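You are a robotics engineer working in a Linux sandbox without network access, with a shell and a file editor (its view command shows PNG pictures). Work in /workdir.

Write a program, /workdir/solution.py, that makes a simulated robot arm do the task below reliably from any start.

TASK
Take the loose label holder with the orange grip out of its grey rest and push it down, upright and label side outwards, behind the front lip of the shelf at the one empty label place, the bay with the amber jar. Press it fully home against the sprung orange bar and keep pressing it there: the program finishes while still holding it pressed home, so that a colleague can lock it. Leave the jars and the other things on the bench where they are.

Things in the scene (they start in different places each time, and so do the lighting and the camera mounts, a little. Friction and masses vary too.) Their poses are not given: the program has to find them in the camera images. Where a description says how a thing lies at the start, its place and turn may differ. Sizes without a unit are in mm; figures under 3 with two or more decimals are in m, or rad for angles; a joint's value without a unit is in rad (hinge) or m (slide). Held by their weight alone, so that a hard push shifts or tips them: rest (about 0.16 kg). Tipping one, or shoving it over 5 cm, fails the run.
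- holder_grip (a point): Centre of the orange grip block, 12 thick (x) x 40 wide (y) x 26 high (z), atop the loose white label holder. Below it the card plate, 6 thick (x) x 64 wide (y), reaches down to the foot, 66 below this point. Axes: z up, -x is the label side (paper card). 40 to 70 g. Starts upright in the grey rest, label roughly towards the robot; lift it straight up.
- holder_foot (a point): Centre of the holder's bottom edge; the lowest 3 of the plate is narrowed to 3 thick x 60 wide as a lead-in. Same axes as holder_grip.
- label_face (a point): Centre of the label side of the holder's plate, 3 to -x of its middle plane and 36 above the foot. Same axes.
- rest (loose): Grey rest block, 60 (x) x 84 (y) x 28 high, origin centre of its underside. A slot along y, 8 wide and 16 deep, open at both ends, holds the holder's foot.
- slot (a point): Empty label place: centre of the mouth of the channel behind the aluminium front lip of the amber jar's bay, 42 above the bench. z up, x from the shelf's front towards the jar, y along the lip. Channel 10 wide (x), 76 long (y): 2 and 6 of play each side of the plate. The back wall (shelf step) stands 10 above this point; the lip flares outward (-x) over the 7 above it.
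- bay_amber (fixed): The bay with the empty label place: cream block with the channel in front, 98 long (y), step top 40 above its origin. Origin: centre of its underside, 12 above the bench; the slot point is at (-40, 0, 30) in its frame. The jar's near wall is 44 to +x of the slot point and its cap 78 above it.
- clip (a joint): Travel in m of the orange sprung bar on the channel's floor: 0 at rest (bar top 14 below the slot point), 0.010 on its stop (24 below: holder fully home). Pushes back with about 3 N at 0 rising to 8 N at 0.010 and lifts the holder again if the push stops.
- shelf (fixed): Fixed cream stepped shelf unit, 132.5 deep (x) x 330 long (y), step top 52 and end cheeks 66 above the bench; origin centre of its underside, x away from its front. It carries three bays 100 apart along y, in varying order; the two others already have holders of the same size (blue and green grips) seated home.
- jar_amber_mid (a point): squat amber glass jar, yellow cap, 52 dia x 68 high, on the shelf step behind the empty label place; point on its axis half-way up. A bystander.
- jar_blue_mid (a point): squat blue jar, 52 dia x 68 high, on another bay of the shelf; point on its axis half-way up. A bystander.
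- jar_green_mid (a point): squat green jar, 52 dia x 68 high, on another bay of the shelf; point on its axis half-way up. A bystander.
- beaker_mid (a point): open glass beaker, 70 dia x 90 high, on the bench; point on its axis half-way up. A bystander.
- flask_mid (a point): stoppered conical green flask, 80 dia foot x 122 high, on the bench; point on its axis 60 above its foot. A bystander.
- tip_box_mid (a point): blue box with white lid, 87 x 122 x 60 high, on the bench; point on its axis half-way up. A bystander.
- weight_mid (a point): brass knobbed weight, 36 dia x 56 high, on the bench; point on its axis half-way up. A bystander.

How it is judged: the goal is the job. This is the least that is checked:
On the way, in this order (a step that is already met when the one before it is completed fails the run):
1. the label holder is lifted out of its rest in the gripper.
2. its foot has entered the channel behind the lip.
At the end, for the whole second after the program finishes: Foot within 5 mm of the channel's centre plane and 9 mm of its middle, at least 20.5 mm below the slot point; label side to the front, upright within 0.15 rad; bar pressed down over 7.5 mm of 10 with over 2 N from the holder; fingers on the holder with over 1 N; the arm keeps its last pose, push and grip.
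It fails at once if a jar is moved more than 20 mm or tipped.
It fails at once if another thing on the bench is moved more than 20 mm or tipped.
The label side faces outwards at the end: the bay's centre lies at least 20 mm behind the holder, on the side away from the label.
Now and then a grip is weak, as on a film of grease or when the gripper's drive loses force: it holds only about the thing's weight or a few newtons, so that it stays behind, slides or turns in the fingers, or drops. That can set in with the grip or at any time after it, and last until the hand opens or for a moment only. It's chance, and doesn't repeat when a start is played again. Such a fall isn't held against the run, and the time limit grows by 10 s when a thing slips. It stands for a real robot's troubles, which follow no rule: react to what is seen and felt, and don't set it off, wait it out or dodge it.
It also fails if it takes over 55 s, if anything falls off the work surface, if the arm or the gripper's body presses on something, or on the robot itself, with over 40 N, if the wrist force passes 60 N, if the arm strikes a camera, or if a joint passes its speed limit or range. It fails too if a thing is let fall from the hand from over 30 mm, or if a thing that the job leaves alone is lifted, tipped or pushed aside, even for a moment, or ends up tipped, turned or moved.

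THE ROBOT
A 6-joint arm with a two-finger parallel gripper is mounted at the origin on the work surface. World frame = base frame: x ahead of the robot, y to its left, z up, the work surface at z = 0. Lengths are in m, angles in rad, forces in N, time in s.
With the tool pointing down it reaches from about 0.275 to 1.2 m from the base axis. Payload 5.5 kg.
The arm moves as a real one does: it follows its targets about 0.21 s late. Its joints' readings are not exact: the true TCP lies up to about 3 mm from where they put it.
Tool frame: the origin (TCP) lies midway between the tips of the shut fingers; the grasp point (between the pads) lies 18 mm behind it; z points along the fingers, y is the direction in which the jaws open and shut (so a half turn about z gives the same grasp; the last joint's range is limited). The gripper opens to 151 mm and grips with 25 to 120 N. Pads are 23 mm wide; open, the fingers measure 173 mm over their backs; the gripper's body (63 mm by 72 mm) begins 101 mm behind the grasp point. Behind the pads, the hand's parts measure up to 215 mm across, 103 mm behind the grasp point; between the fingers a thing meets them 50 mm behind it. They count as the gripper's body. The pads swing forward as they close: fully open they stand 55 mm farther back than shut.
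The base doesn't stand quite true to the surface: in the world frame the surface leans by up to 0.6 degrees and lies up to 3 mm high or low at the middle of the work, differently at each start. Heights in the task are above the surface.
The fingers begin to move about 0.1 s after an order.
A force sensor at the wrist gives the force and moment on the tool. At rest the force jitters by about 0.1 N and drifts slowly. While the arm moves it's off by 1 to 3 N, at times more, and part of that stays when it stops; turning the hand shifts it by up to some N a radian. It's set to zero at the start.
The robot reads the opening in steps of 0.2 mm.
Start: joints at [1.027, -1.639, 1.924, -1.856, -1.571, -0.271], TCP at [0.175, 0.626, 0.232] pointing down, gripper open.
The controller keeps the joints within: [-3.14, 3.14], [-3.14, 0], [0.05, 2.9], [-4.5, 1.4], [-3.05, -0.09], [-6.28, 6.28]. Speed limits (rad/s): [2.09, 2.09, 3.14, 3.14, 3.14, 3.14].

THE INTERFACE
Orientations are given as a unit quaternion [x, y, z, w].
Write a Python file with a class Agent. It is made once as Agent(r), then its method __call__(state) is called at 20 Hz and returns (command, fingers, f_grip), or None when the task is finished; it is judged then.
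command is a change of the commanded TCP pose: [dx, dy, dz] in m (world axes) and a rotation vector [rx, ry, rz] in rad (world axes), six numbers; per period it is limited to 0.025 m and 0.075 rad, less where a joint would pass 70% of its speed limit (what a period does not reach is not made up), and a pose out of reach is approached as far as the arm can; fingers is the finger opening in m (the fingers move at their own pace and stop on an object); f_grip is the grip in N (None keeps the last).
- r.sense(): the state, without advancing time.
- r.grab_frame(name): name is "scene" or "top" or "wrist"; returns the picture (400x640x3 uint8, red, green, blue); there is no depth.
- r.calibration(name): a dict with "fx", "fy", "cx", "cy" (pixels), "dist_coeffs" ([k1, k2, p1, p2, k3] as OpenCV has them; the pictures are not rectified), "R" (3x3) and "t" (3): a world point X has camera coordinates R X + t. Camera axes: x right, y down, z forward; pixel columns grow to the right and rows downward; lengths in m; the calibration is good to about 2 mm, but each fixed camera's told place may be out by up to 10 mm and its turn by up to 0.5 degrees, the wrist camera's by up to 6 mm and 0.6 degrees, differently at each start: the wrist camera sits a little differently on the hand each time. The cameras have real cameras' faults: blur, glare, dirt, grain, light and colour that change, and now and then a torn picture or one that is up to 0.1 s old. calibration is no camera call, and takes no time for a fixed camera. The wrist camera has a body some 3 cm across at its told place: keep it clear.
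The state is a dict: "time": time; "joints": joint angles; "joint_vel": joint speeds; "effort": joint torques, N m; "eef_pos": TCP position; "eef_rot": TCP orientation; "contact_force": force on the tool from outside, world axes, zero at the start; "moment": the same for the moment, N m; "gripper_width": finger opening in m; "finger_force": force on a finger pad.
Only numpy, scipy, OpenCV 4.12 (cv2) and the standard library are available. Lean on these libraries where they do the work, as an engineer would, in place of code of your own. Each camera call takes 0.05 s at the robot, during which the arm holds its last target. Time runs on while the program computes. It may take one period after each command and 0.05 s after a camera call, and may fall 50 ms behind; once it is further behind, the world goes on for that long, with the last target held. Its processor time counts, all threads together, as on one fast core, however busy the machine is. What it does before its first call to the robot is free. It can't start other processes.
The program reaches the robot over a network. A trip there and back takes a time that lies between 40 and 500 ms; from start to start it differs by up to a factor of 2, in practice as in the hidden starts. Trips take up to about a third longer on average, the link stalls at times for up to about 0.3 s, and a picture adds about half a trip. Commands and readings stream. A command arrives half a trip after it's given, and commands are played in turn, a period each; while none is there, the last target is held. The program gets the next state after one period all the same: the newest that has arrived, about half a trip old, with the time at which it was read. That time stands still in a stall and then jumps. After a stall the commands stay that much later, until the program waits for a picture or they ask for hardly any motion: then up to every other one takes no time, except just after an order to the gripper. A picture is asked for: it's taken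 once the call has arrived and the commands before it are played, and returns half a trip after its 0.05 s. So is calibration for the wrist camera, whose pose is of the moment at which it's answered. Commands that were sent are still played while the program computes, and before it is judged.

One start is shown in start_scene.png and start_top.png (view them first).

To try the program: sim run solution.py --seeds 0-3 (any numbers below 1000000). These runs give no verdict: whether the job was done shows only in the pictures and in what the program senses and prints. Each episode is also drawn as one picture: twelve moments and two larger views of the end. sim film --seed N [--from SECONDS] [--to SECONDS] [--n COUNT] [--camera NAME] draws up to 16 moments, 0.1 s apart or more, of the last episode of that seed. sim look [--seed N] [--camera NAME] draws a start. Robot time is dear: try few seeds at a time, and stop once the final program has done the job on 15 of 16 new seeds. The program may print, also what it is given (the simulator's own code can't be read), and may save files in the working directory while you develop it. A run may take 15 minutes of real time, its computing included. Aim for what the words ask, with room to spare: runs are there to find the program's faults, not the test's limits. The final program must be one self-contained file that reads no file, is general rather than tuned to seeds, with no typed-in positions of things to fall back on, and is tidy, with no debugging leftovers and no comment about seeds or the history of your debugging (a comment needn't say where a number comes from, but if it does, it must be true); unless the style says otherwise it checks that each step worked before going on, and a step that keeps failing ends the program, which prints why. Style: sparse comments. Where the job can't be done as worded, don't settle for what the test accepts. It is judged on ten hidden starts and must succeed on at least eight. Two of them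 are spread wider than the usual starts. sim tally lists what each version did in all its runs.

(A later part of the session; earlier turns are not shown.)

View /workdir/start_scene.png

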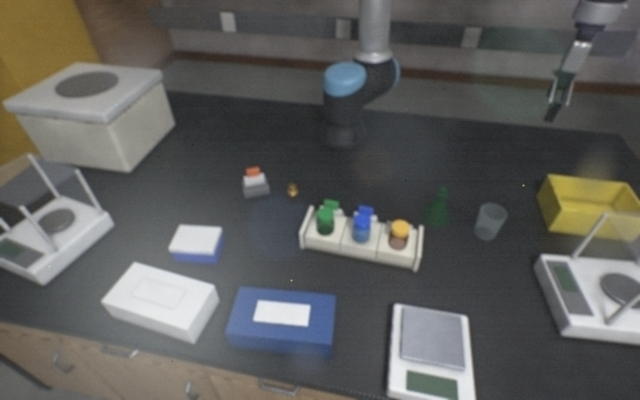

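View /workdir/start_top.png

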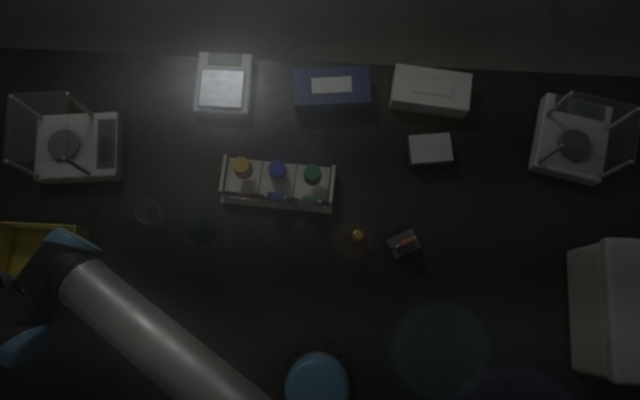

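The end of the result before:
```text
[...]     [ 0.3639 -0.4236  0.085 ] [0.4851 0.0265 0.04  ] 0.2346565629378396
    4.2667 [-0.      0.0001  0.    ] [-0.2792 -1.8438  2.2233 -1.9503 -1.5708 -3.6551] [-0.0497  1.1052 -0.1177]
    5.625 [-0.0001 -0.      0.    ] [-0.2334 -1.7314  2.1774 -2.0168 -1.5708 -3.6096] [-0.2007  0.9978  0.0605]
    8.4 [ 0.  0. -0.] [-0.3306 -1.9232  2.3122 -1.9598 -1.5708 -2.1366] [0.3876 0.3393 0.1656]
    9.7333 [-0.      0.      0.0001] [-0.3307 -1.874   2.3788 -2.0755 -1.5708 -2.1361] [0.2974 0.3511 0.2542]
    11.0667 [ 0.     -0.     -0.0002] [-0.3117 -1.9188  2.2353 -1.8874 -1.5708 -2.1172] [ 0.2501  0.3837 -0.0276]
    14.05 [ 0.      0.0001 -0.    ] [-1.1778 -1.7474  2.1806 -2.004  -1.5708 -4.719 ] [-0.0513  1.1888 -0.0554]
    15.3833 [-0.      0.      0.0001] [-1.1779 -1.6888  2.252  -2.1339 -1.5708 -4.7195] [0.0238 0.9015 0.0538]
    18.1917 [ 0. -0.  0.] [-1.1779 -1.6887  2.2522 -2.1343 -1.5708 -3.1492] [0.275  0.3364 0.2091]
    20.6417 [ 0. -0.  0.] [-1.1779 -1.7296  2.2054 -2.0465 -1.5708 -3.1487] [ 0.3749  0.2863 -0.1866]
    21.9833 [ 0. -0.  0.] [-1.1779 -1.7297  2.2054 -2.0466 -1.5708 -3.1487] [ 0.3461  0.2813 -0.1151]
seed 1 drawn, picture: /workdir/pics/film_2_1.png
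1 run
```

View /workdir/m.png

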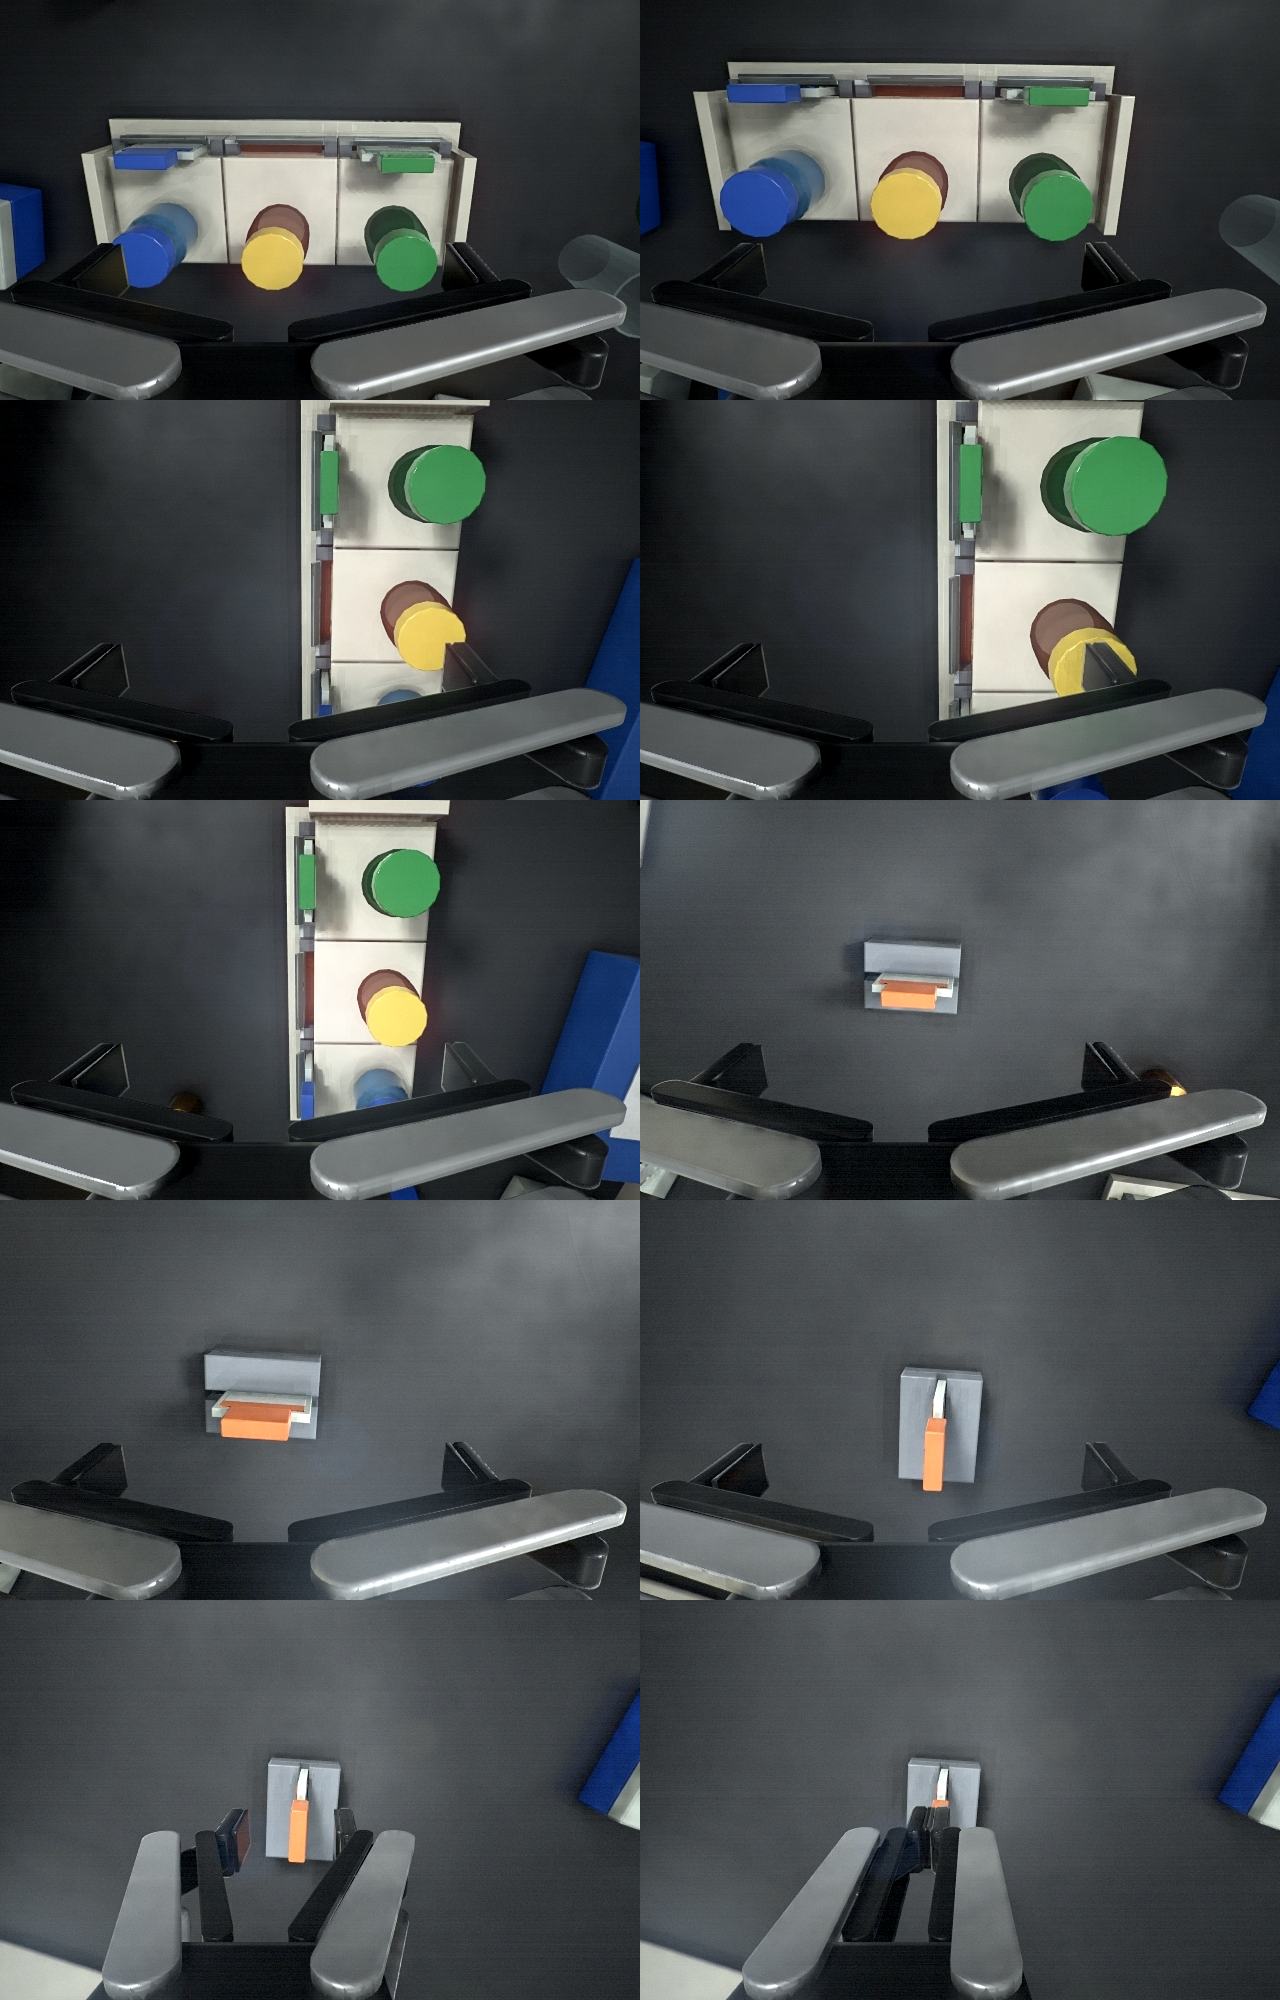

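```bash
cd /workdir; python3 -c "
import cv2,numpy as np,pickle
from scipy.spatial.transform import Rotation as Rot
def z(i,x,y): return cv2.resize(cv2.imread(f'd/v{i}.png')[y:y+130,x:x+180],None,fx=5,fy=5,interpolation=cv2.INTER_CUBIC)
I=[z(2,50,40),z(2,220,40),z(4,250,0),z(4,250,150),z(7,180,130),z(8,210,165)]
cv2.imwrite('m.png',np.vstack([np.hstack(I[i:i+2]) for i in range(0,6,2)]))
for im,c,s in pickle.load(open('d/p1.pkl','rb')):
    R=Rot.from_quat(s['eef_rot']).as_matrix();print(Rot.from_matrix(R.T@c['R'].T).as_rotvec().round(4),(R.T@(-c['R'].T@c['t']-s['eef_pos'])).round(4))
"
```

View /workdir/m.png

```text
[-0.2425 -0.2447  1.5575] [ 0.082   0.0163 -0.2225]
[-0.2425 -0.2447  1.5575] [ 0.082   0.0163 -0.2225]
[-0.2425 -0.2447  1.5575] [ 0.082   0.0163 -0.2225]
[-0.2425 -0.2447  1.5574] [ 0.082   0.0163 -0.2225]
[-0.2425 -0.2447  1.5574] [ 0.082   0.0163 -0.2225]
[-0.2425 -0.2447  1.5574] [ 0.082   0.0163 -0.2225]
[-0.2425 -0.2447  1.5575] [ 0.082   0.0163 -0.2225]
[-0.2425 -0.2447  1.5574] [ 0.082   0.0163 -0.2225]
[-0.2425 -0.2447  1.5574] [ 0.082   0.0163 -0.2225]
[-0.2425 -0.2447  1.5574] [ 0.082   0.0163 -0.2225]
```

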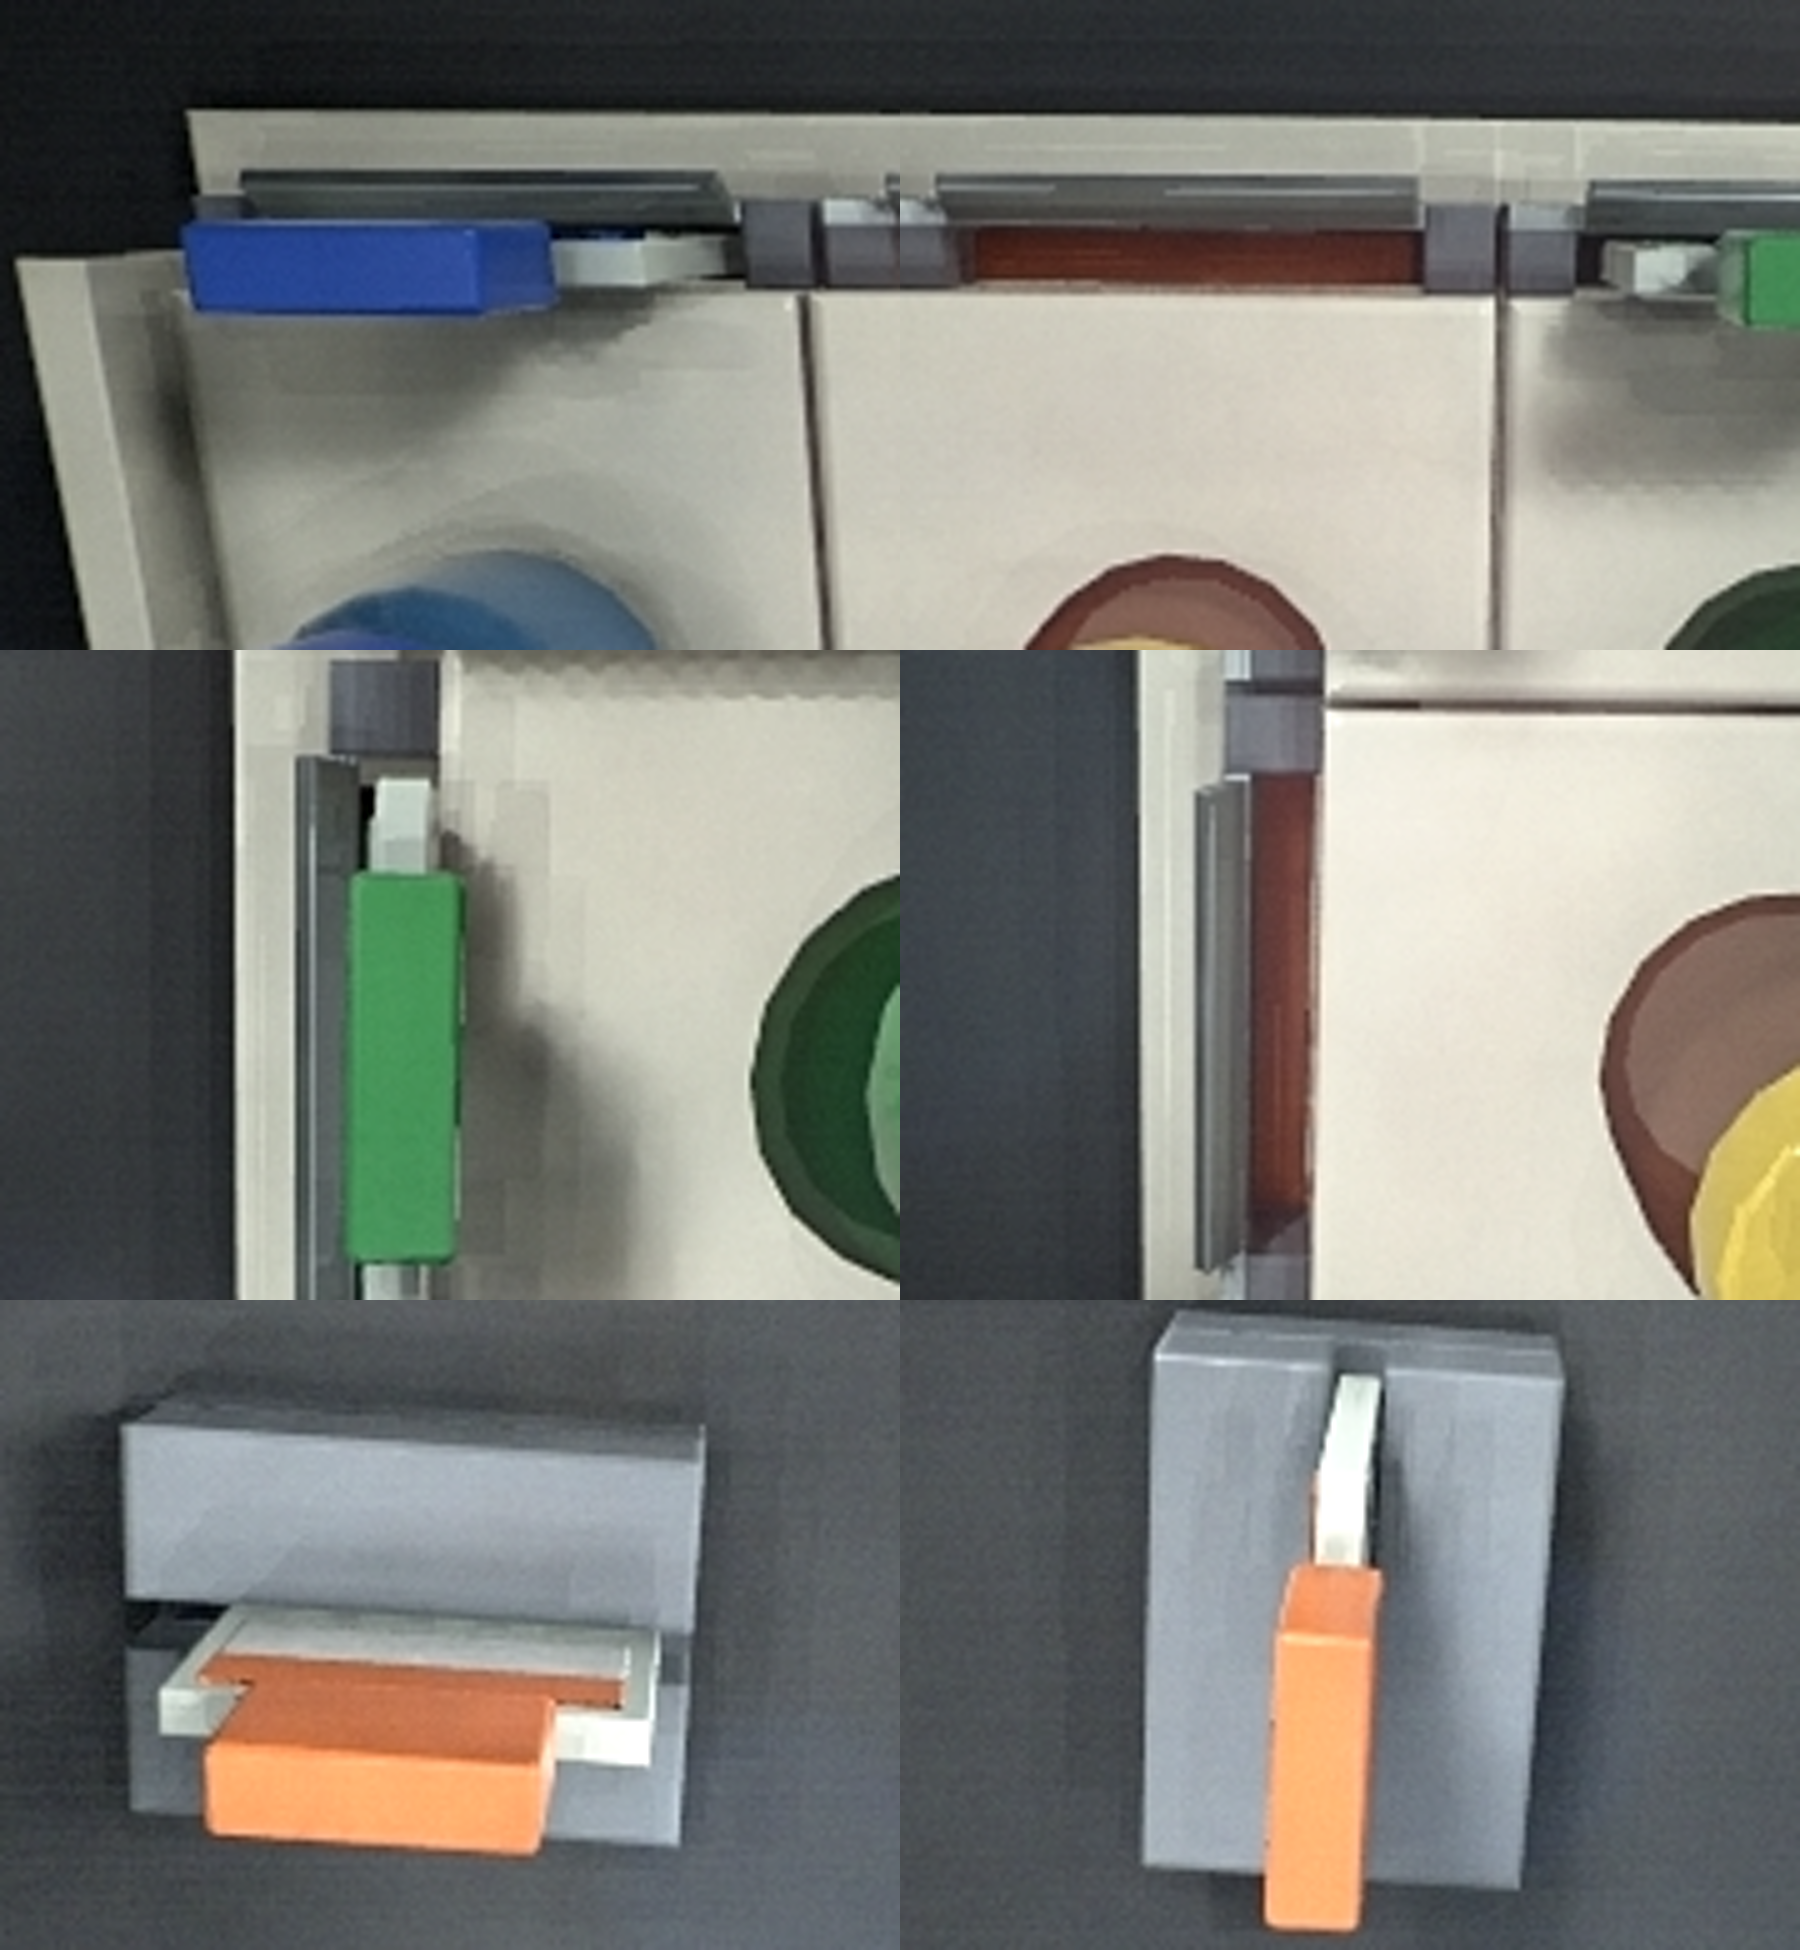

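```bash
cd /workdir; cat > vis.py <<'E'
"""Takes the orange label holder from its rest and holds it pressed home in the amber jar's bay.

Poses are 4x4 matrices. A holder's frame is at its grip's centre, the shelf's at the empty slot.
"""
import itertools

import cv2
import numpy as np
from scipy import ndimage
from scipy.optimize import least_squares
from scipy.spatial.transform import Rotation

cv2.setNumThreads(1)

MM = 1e-3
DT = 0.05
FOOT = np.array([0, 0, -66 * MM])
GRIP_WIDTH = 40 * MM
REST_GRIP_Z = 78 * MM
SLOT_Z = 42 * MM
CAP_X, CAP_Z = 70 * MM, 120 * MM
BAY_PITCH = 100 * MM
BAR_Z, HOME_Z = -14 * MM, -24 * MM


# ---------------------------------------------------------------- geometry

def pose(p=(0, 0, 0), rotvec=(0, 0, 0)):
    T = np.eye(4)
    T[:3, :3] = cv2.Rodrigues(np.array(rotvec, float))[0]
    T[:3, 3] = p
    return T


def apply(T, points):
    return np.asarray(points) @ T[:3, :3].T + T[:3, 3]


def turn_of(T):
    return Rotation.from_matrix(T[:3, :3]).as_rotvec()


def yaw_of(T):
    return np.arctan2(-T[0, 1], T[1, 1])


def box(x, y, z):
    return np.array(list(itertools.product(x, y, z))) * MM


inv, norm = np.linalg.inv, np.linalg.norm
GRIP = box((-6, 6), (-20, 20), (-13, 13))
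PLATE = box((-3, 3), (-32, 32), (-63, -13))
STRIPE = box((-3.5,), (-28, 28), (-26, -16))


# ---------------------------------------------------------------- vision

class Picture:
    """A rectified, white-balanced picture with a score map for each colour."""

    def __init__(self, rgb, calib, tool=None):
        self.K = np.array([[calib["fx"], 0, calib["cx"]], [0, calib["fy"], calib["cy"]], [0, 0, 1]])
        self.tool = tool
        img = cv2.undistort(rgb, self.K, np.asarray(calib["dist_coeffs"], float)).astype(np.float32)
        small = cv2.resize(img, (80, 50), interpolation=cv2.INTER_AREA).reshape(-1, 3) + 1
        img /= np.median(small / small.mean(1, keepdims=True), axis=0)
        img /= np.percentile(small.mean(1), 98)
        self.img = cv2.GaussianBlur(img, (0, 0), 0.7)
        r, g, b = cv2.split(self.img)
        level = np.maximum(np.maximum(r, g), b) + 0.15
        self.score = {"blue": (b - np.maximum(r, g)) / level,
                      "green": (g - np.maximum(r, b)) / level,
                      "yellow": (np.minimum(r, g) - b) / level,
                      "orange": (r - g - 0.3 * np.abs(g - b)) / level}

    def project(self, points):
        q = points @ self.K.T
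        return q[..., :2] / np.maximum(q[..., 2:], 1e-3)

    def on_plane(self, camera, pixel, z):
        ray = camera[:3, :3] @ inv(self.K) @ [pixel[0], pixel[1], 1]
        return camera[:3, 3] + ray * (z - camera[2, 3]) / ray[2]


def camera_pose(calib):
    T = np.eye(4)
    T[:3, :3], T[:3, 3] = calib["R"], calib["t"]
    return inv(T)


def sample(image, pixels):
    return cv2.remap(image, pixels.astype(np.float32), None, cv2.INTER_LINEAR)


def spots(shots, colour, z, size, count=6):
    """Places at height z where the cameras agree on a patch of the colour, as (score, point)."""
    cell = 4 * MM
    x, y = np.meshgrid(np.arange(0.05, 1.0, cell), np.arange(-0.8, 0.8, cell), indexing="ij")
    grid = np.dstack([x, y, np.full_like(x, z)])
    fused = 0
    for picture, camera in shots:
        flat = sample(picture.score[colour], picture.project(apply(inv(camera), grid))).clip(0)
        sigma = size / cell / 3
        patch = cv2.GaussianBlur(flat, (0, 0), sigma) - cv2.GaussianBlur(flat, (0, 0), 2.5 * sigma)
        fused = fused + np.sqrt(cv2.GaussianBlur(patch.clip(0), (0, 0), 2)) / len(shots)
    peaks = np.argwhere((fused == ndimage.maximum_filter(fused, 9)) & (fused > 0.05))
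    return sorted(((fused[i, j], grid[i, j]) for i, j in peaks), key=lambda s: -s[0])[:count]


def find_shelf(shots):
    """Rough slot pose from the row of three caps, and the seated holders' poses in its frame."""
    best, best_score = None, 0
    for trio in itertools.product(*(spots(shots, c, CAP_Z, 45 * MM) for c in ("yellow", "blue", "green"))):
        caps = np.array([p for _, p in trio])
        place = (np.argsort(np.argsort(caps[:, 1])) - 1) * BAY_PITCH
        along = place @ caps
        along /= norm(along) + 1e-9
        misfit = norm(caps - caps.mean(0) - np.outer(place, along))
        score = np.prod([s for s, _ in trio]) * (1 - misfit / (40 * MM))
        if score > best_score:
            row = pose(caps.mean(0), (0, 0, np.arctan2(-along[0], along[1])))
            seated = [(c, pose((0, y - place[0], HOME_Z - FOOT[2]))) for c, y in zip(("blue", "green"), place[1:])]
            best, best_score = (row @ pose((-CAP_X, place[0], SLOT_Z - CAP_Z)), seated), score
    return best


def outlines(picture, T):
    """A holder's parts, far to near, as (coloured, outline in 3D, outline in pixels). T: holder to camera."""
    eye = inv(T)[:3, 3]
    parts = [(False, PLATE)] + ([(True, STRIPE)] if eye[0] < STRIPE[0, 0] else [])
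    parts.insert(len(parts) if eye[2] > GRIP[0, 2] else 0, (True, GRIP))
    result = []
    for coloured, corners in parts:
        pixels = picture.project(apply(T, corners))
        hull = cv2.convexHull(pixels.astype(np.float32), returnPoints=False).ravel()
        result.append((coloured, corners[hull], pixels[hull]))
    return result


def paint(parts, shape, origin=(0, 0)):
    """Label image: 1 on the white plate, 2 on the coloured parts."""
    labels = np.zeros(shape, np.uint8)
    for coloured, _, pixels in parts:
        corners = np.round((pixels - origin).clip(-2000, 2000) * 16).astype(np.int32)
        cv2.fillConvexPoly(labels, corners, 1 + coloured, shift=4)
    return labels


def find_edges(picture, T, colour, reach):
    """Matches a holder's outline to edges within reach pixels.

    Rows: point on the holder (3), normal (2), pixel found (2), weight, whether it is a coloured edge.
    """
    parts = outlines(picture, T)
    labels = paint(parts, picture.img.shape[:2])
    rows = []
    for coloured, corners, pixels in parts:
        for a, b, u, v in zip(corners, np.roll(corners, -1, 0), pixels, np.roll(pixels, -1, 0)):
            length = norm(v - u)
            if 5 < length < 400:
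                along = np.linspace(2, length - 2, int(length / 3) + 1)[:, None] / length
                normal = np.array([v[1] - u[1], u[0] - v[0]]) / length
                normal *= np.sign(normal @ (u - pixels.mean(0)))
                rows.append(np.c_[a + along * (b - a), np.tile([*normal, 1 + coloured], (len(along), 1))])
    if not rows:
        return np.zeros((0, 9))
    rows = np.vstack(rows)
    points, normals, kind = rows[:, :3], rows[:, 3:5], rows[:, 5]
    pixels = picture.project(apply(T, points))

    def across(image, steps, shift=0):
        start = pixels + shift * normals[:, ::-1] * (1, -1)
        return sample(image, start[:, None] + np.asarray(steps)[:, None] * normals[:, None])

    side = across(labels, (-1.5, 2, 3.5))
    seen = (side[:, 0] == kind) & (side[:, 1:].max(1) < kind)
    seen &= ((pixels > 8) & (pixels < (labels.shape[1] - 8, CLEAR_ROWS))).all(1)
    steps = np.arange(-reach - 2, reach + 2.01, 0.25)
    profile = sum(across(picture.img, steps, s) for s in (-1, 0, 1)) / 3
    tint = sum(across(picture.score[colour], steps, s) for s in (-1, 0, 1)) / 3
    slope = norm(profile[:, 10:-6] - profile[:, 6:-10], axis=2)
    falls = ((tint[:, :-16] - tint[:, 16:]) / np.maximum(tint.max(1, keepdims=True), 0.15)).clip(0, 1)
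    plain = np.maximum(tint[:, :-16], tint[:, 16:]) < 0.1
    gate = np.where(kind[:, None] == 2, falls ** 2, plain * np.exp(-(steps[8:-8] / reach) ** 2))
    peak = slope == ndimage.maximum_filter1d(slope, 3, axis=1)
    peak[:, [0, -1]] = False
    merit = np.sqrt(slope) * gate * peak
    found = pixels + steps[8:-8][merit.argmax(1), None] * normals
    weight = np.where(kind == 2, merit.max(1) > 0.05, 0.5 * (merit.max(1) > 0.2))
    return np.c_[points, normals, found, weight, kind == 2][seen]


CLEAR_ROWS = 260
MOUNT_SIGMA = np.array([4 * MM] * 3 + [0.006] * 3)


def fit(pictures, mount, T, holders, sigma, reaches=(8, 4, 2.5), free_mount=False):
    """Refines the pose T of a set of holders, and optionally the camera mount, on wrist pictures.

    Returns the pose, the mount and, for each picture, the share of the coloured outline that matches.
    """
    sigma = np.r_[sigma, MOUNT_SIGMA] if free_mount else np.asarray(sigma)
    from_world = [inv(p.tool) for p in pictures]

    def unpack(x):
        d = x * sigma
        body, eye = T @ pose(d[:3], d[3:6]), mount @ pose(d[6:9], d[9:]) if free_mount else mount
        to_camera = inv(eye)
        return body, eye, [to_camera @ W @ body for W in from_world]

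    def gaps(x):
        return [((p.project(apply(V, e[:, :3])) - e[:, 5:7]) * e[:, 3:5]).sum(1)
                for p, V, e in zip(pictures, unpack(x)[2], edges)]

    x = np.zeros(len(sigma))
    for reach in reaches:
        edges = []
        for picture, V in zip(pictures, unpack(x)[2]):
            found = [(place, find_edges(picture, V @ place, colour, reach)) for colour, place in holders]
            edges.append(np.vstack([np.c_[apply(place, e[:, :3]), e[:, 3:]] for place, e in found]))
        weight = trust = np.concatenate([e[:, 7] * (e[:, 8] if reach > 4 else 1) for e in edges])
        for _ in range(3):
            x = least_squares(lambda x: np.r_[np.concatenate(gaps(x)) * weight, x], x, method="lm",
                              ftol=0.02).x
            weight = trust / np.hypot(1, np.concatenate(gaps(x)) / (0.25 * reach))
    match = [np.sum((np.abs(g) < 1.5) * e[:, 7] * e[:, 8]) / max(e[:, 8].sum(), 15) for g, e in zip(gaps(x), edges)]
    return (*unpack(x)[:2], np.array(match))


def patch_near(picture, camera, colour, point, radius):
    """Mask and centre pixel of the grip-sized patch of the colour that lies nearest to a point."""
    score = cv2.GaussianBlur(picture.score[colour][:CLEAR_ROWS], (0, 0), 1)
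    _, labels, stats, centres = cv2.connectedComponentsWithStats((score > 0.1).astype(np.uint8))
    area = stats[:, cv2.CC_STAT_AREA] * (norm(point - camera[:3, 3]) / picture.K[0, 0] / MM) ** 2
    near = [(norm(picture.on_plane(camera, centres[i], point[2]) - point), i)
            for i in range(1, len(area)) if 200 < area[i] < 3500]
    if not near or min(near)[0] > radius:
        return None
    mask = labels == min(near)[1]
    mask &= score > 0.5 * np.median(score[mask])
    return mask, np.argwhere(mask).mean(0)[::-1]


def guess_holder(picture, camera, point, radius, stances):
    """Rough pose of the orange holder: the stance and turn whose outline best covers its patch."""
    patch = patch_near(picture, camera, "orange", point, radius)
    if patch is None:
        return None
    mask, centre = patch
    origin = np.maximum(centre.astype(int) - 120, 0)
    window = np.s_[origin[1]:min(origin[1] + 240, CLEAR_ROWS), origin[0]:origin[0] + 240]
    mask, white = mask[window], picture.img[window].min(2)
    to_camera, seen_at = inv(camera), picture.on_plane(camera, centre, point[2])
    best, best_score = None, 0
    for stance, yaw in itertools.product(stances, np.radians(np.arange(0, 360, 10))):
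        T = pose(seen_at, (0, 0, yaw)) @ pose(rotvec=(0, stance, 0))
        m = cv2.moments(paint(outlines(picture, to_camera @ T), mask.shape, origin) // 2, True)
        if m["m00"] == 0:
            continue
        T[:3, 3] += seen_at - picture.on_plane(camera, origin + np.array([m["m10"], m["m01"]]) / m["m00"], point[2])
        labels = paint(outlines(picture, to_camera @ T), mask.shape, origin)
        score = np.sum(mask & (labels == 2)) / np.sum(mask | (labels == 2))
        score += 0.2 * white[labels == 1].clip(0, 1).sum() / (np.sum(labels == 1) + 1)
        if score > best_score:
            best, best_score = T, score
    return best
E
cat > dbg.py <<'E'
import cv2,numpy as np
def overlay(V,pic,mount,T,holders,z=4,half=(100,70)):
    out=[]
    for c,pl in holders:
        M=V.inv(pic.tool@mount)@T@pl
        ctr=pic.project(V.apply(M,[0,0,-.015]));o=(ctr-half).astype(int)
        A=np.array([[z,0,-o[0]*z],[0,z,-o[1]*z]],float)
        im=cv2.warpAffine((pic.img/max(1,np.percentile(pic.img,99.9))*255).clip(0,255).astype(np.uint8)[...,::-1],A,(2*half[0]*z,2*half[1]*z),flags=cv2.INTER_CUBIC)
        for _,_,px in V.outlines(pic,M): cv2.polylines(im,[((px-o)*z*16).astype(np.int32)],True,(255,0,255),1,cv2.LINE_AA,4)
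        for e in V.find_edges(pic,M,c,2.5):
            if e[7]>0: cv2.circle(im,tuple(int(v) for v in np.round((e[5:7]-o)*z)),2,(0,255,255) if e[8] else (255,255,0),-1)
        out.append(im)
    return out
def sheet(I,n=2,f='m.png'):
    I=I+[I[0]*0]*(-len(I)%n); cv2.imwrite(f,np.vstack([np.hstack(I[i:i+n]) for i in range(0,len(I),n)]))
E
cat > t1.py <<'E'
import pickle,glob,time,vis as V
from vis import *
from dbg import *
np.set_printoptions(precision=4,suppress=True,linewidth=150)
F=pickle.load(open(glob.glob('d/p0*')[0],'rb'));t=time.time()
shots=[(Picture(*F[n]),camera_pose(F[n][1])) for n in('top','scene')]
S,seated=find_shelf(shots);print(S[:3,3],yaw_of(S),spots(shots,'orange',.08,.025),time.time()-t)
P=[]
for im,c,s in pickle.load(open('d/p1.pkl','rb')):
    tool=pose(s['eef_pos'],Rotation.from_quat(s['eef_rot']).as_rotvec());P.append(Picture(im,c,tool));m0=inv(tool)@camera_pose(c)
for idx in ([0,2],[1,4],[0,1,2,3,4]):
    t=time.time();S1,m,q=fit([P[i] for i in idx],m0,S,seated,[.02,.02,.003,.007,.007,.1],(25,12,6,3,2.5),True)
    print(S1[:3,3],turn_of(S1),m[:3,3]-m0[:3,3],turn_of(inv(m0)@m),q,time.time()-t)
g=spots(shots,'orange',.078,.025)[0][1];t=time.time()
H=guess_holder(P[5],P[5].tool@m,g,.05,[0]);print(H[:3,3],turn_of(H),time.time()-t)
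O=[('orange',np.eye(4))]
for idx in ([5],[5,6],[5,6,7,8]):
    H1,_,q=fit([P[i] for i in idx],m,H,O,[.01,.01,.004,.02,.02,.2]);print(H1[:3,3],turn_of(H1),q)
sheet(overlay(V,P[0],m,S1,seated)+overlay(V,P[4],m,S1,seated)+overlay(V,P[6],m,H1,O,8,(50,35))+overlay(V,P[7],m,H1,O))
E
python3 t1.py
```

View /workdir/m.png

```text
[0.4898 0.0164 0.042 ] 0.22527677921405515 [(np.float32(0.26417503), array([ 0.37 , -0.436,  0.08 ])), (np.float32(0.13216671), array([ 0.366, -0.152,  0.08 ])), (np.float32(0.11789161), array([0.534, 0.052, 0.08 ])), (np.float32(0.098704696), array([ 0.45 , -0.152,  0.08 ])), (np.float32(0.08763348), array([0.59 , 0.028, 0.08 ])), (np.float32(0.08632355), array([0.718, 0.744, 0.08 ]))] 0.1046597957611084
[0.4947 0.0098 0.042 ] [0.0026 0.0036 0.2224] [ 0.0027  0.0029 -0.    ] [0.0001 0.0015 0.    ] [0.9383 1.    ] 0.11837887763977051
[0.4944 0.0101 0.0418] [0.0014 0.0007 0.2213] [ 0.0028  0.0027 -0.0003] [0.0011 0.0016 0.0001] [0.9365 0.9796] 0.11318182945251465
[0.4947 0.01   0.0419] [0.0031 0.0041 0.2254] [ 0.0027  0.0023 -0.0002] [ 0.0008  0.0037 -0.0031] [0.9198 0.9444 0.9825 0.9706 0.9796] 0.24378371238708496
[ 0.3737 -0.4437  0.078 ] [0.     0.     0.3491] 0.014971494674682617
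[ 0.3742 -0.4433  0.0772] [-0.0042  0.0128  0.3281] [0.7101]
[ 0.3743 -0.4434  0.0758] [-0.0027  0.0127  0.3326] [0.8873 0.9753]
[ 0.3732 -0.4436  0.0789] [-0.0089  0.0097  0.3294] [0.9067 0.963  0.8649 0.898 ]
```

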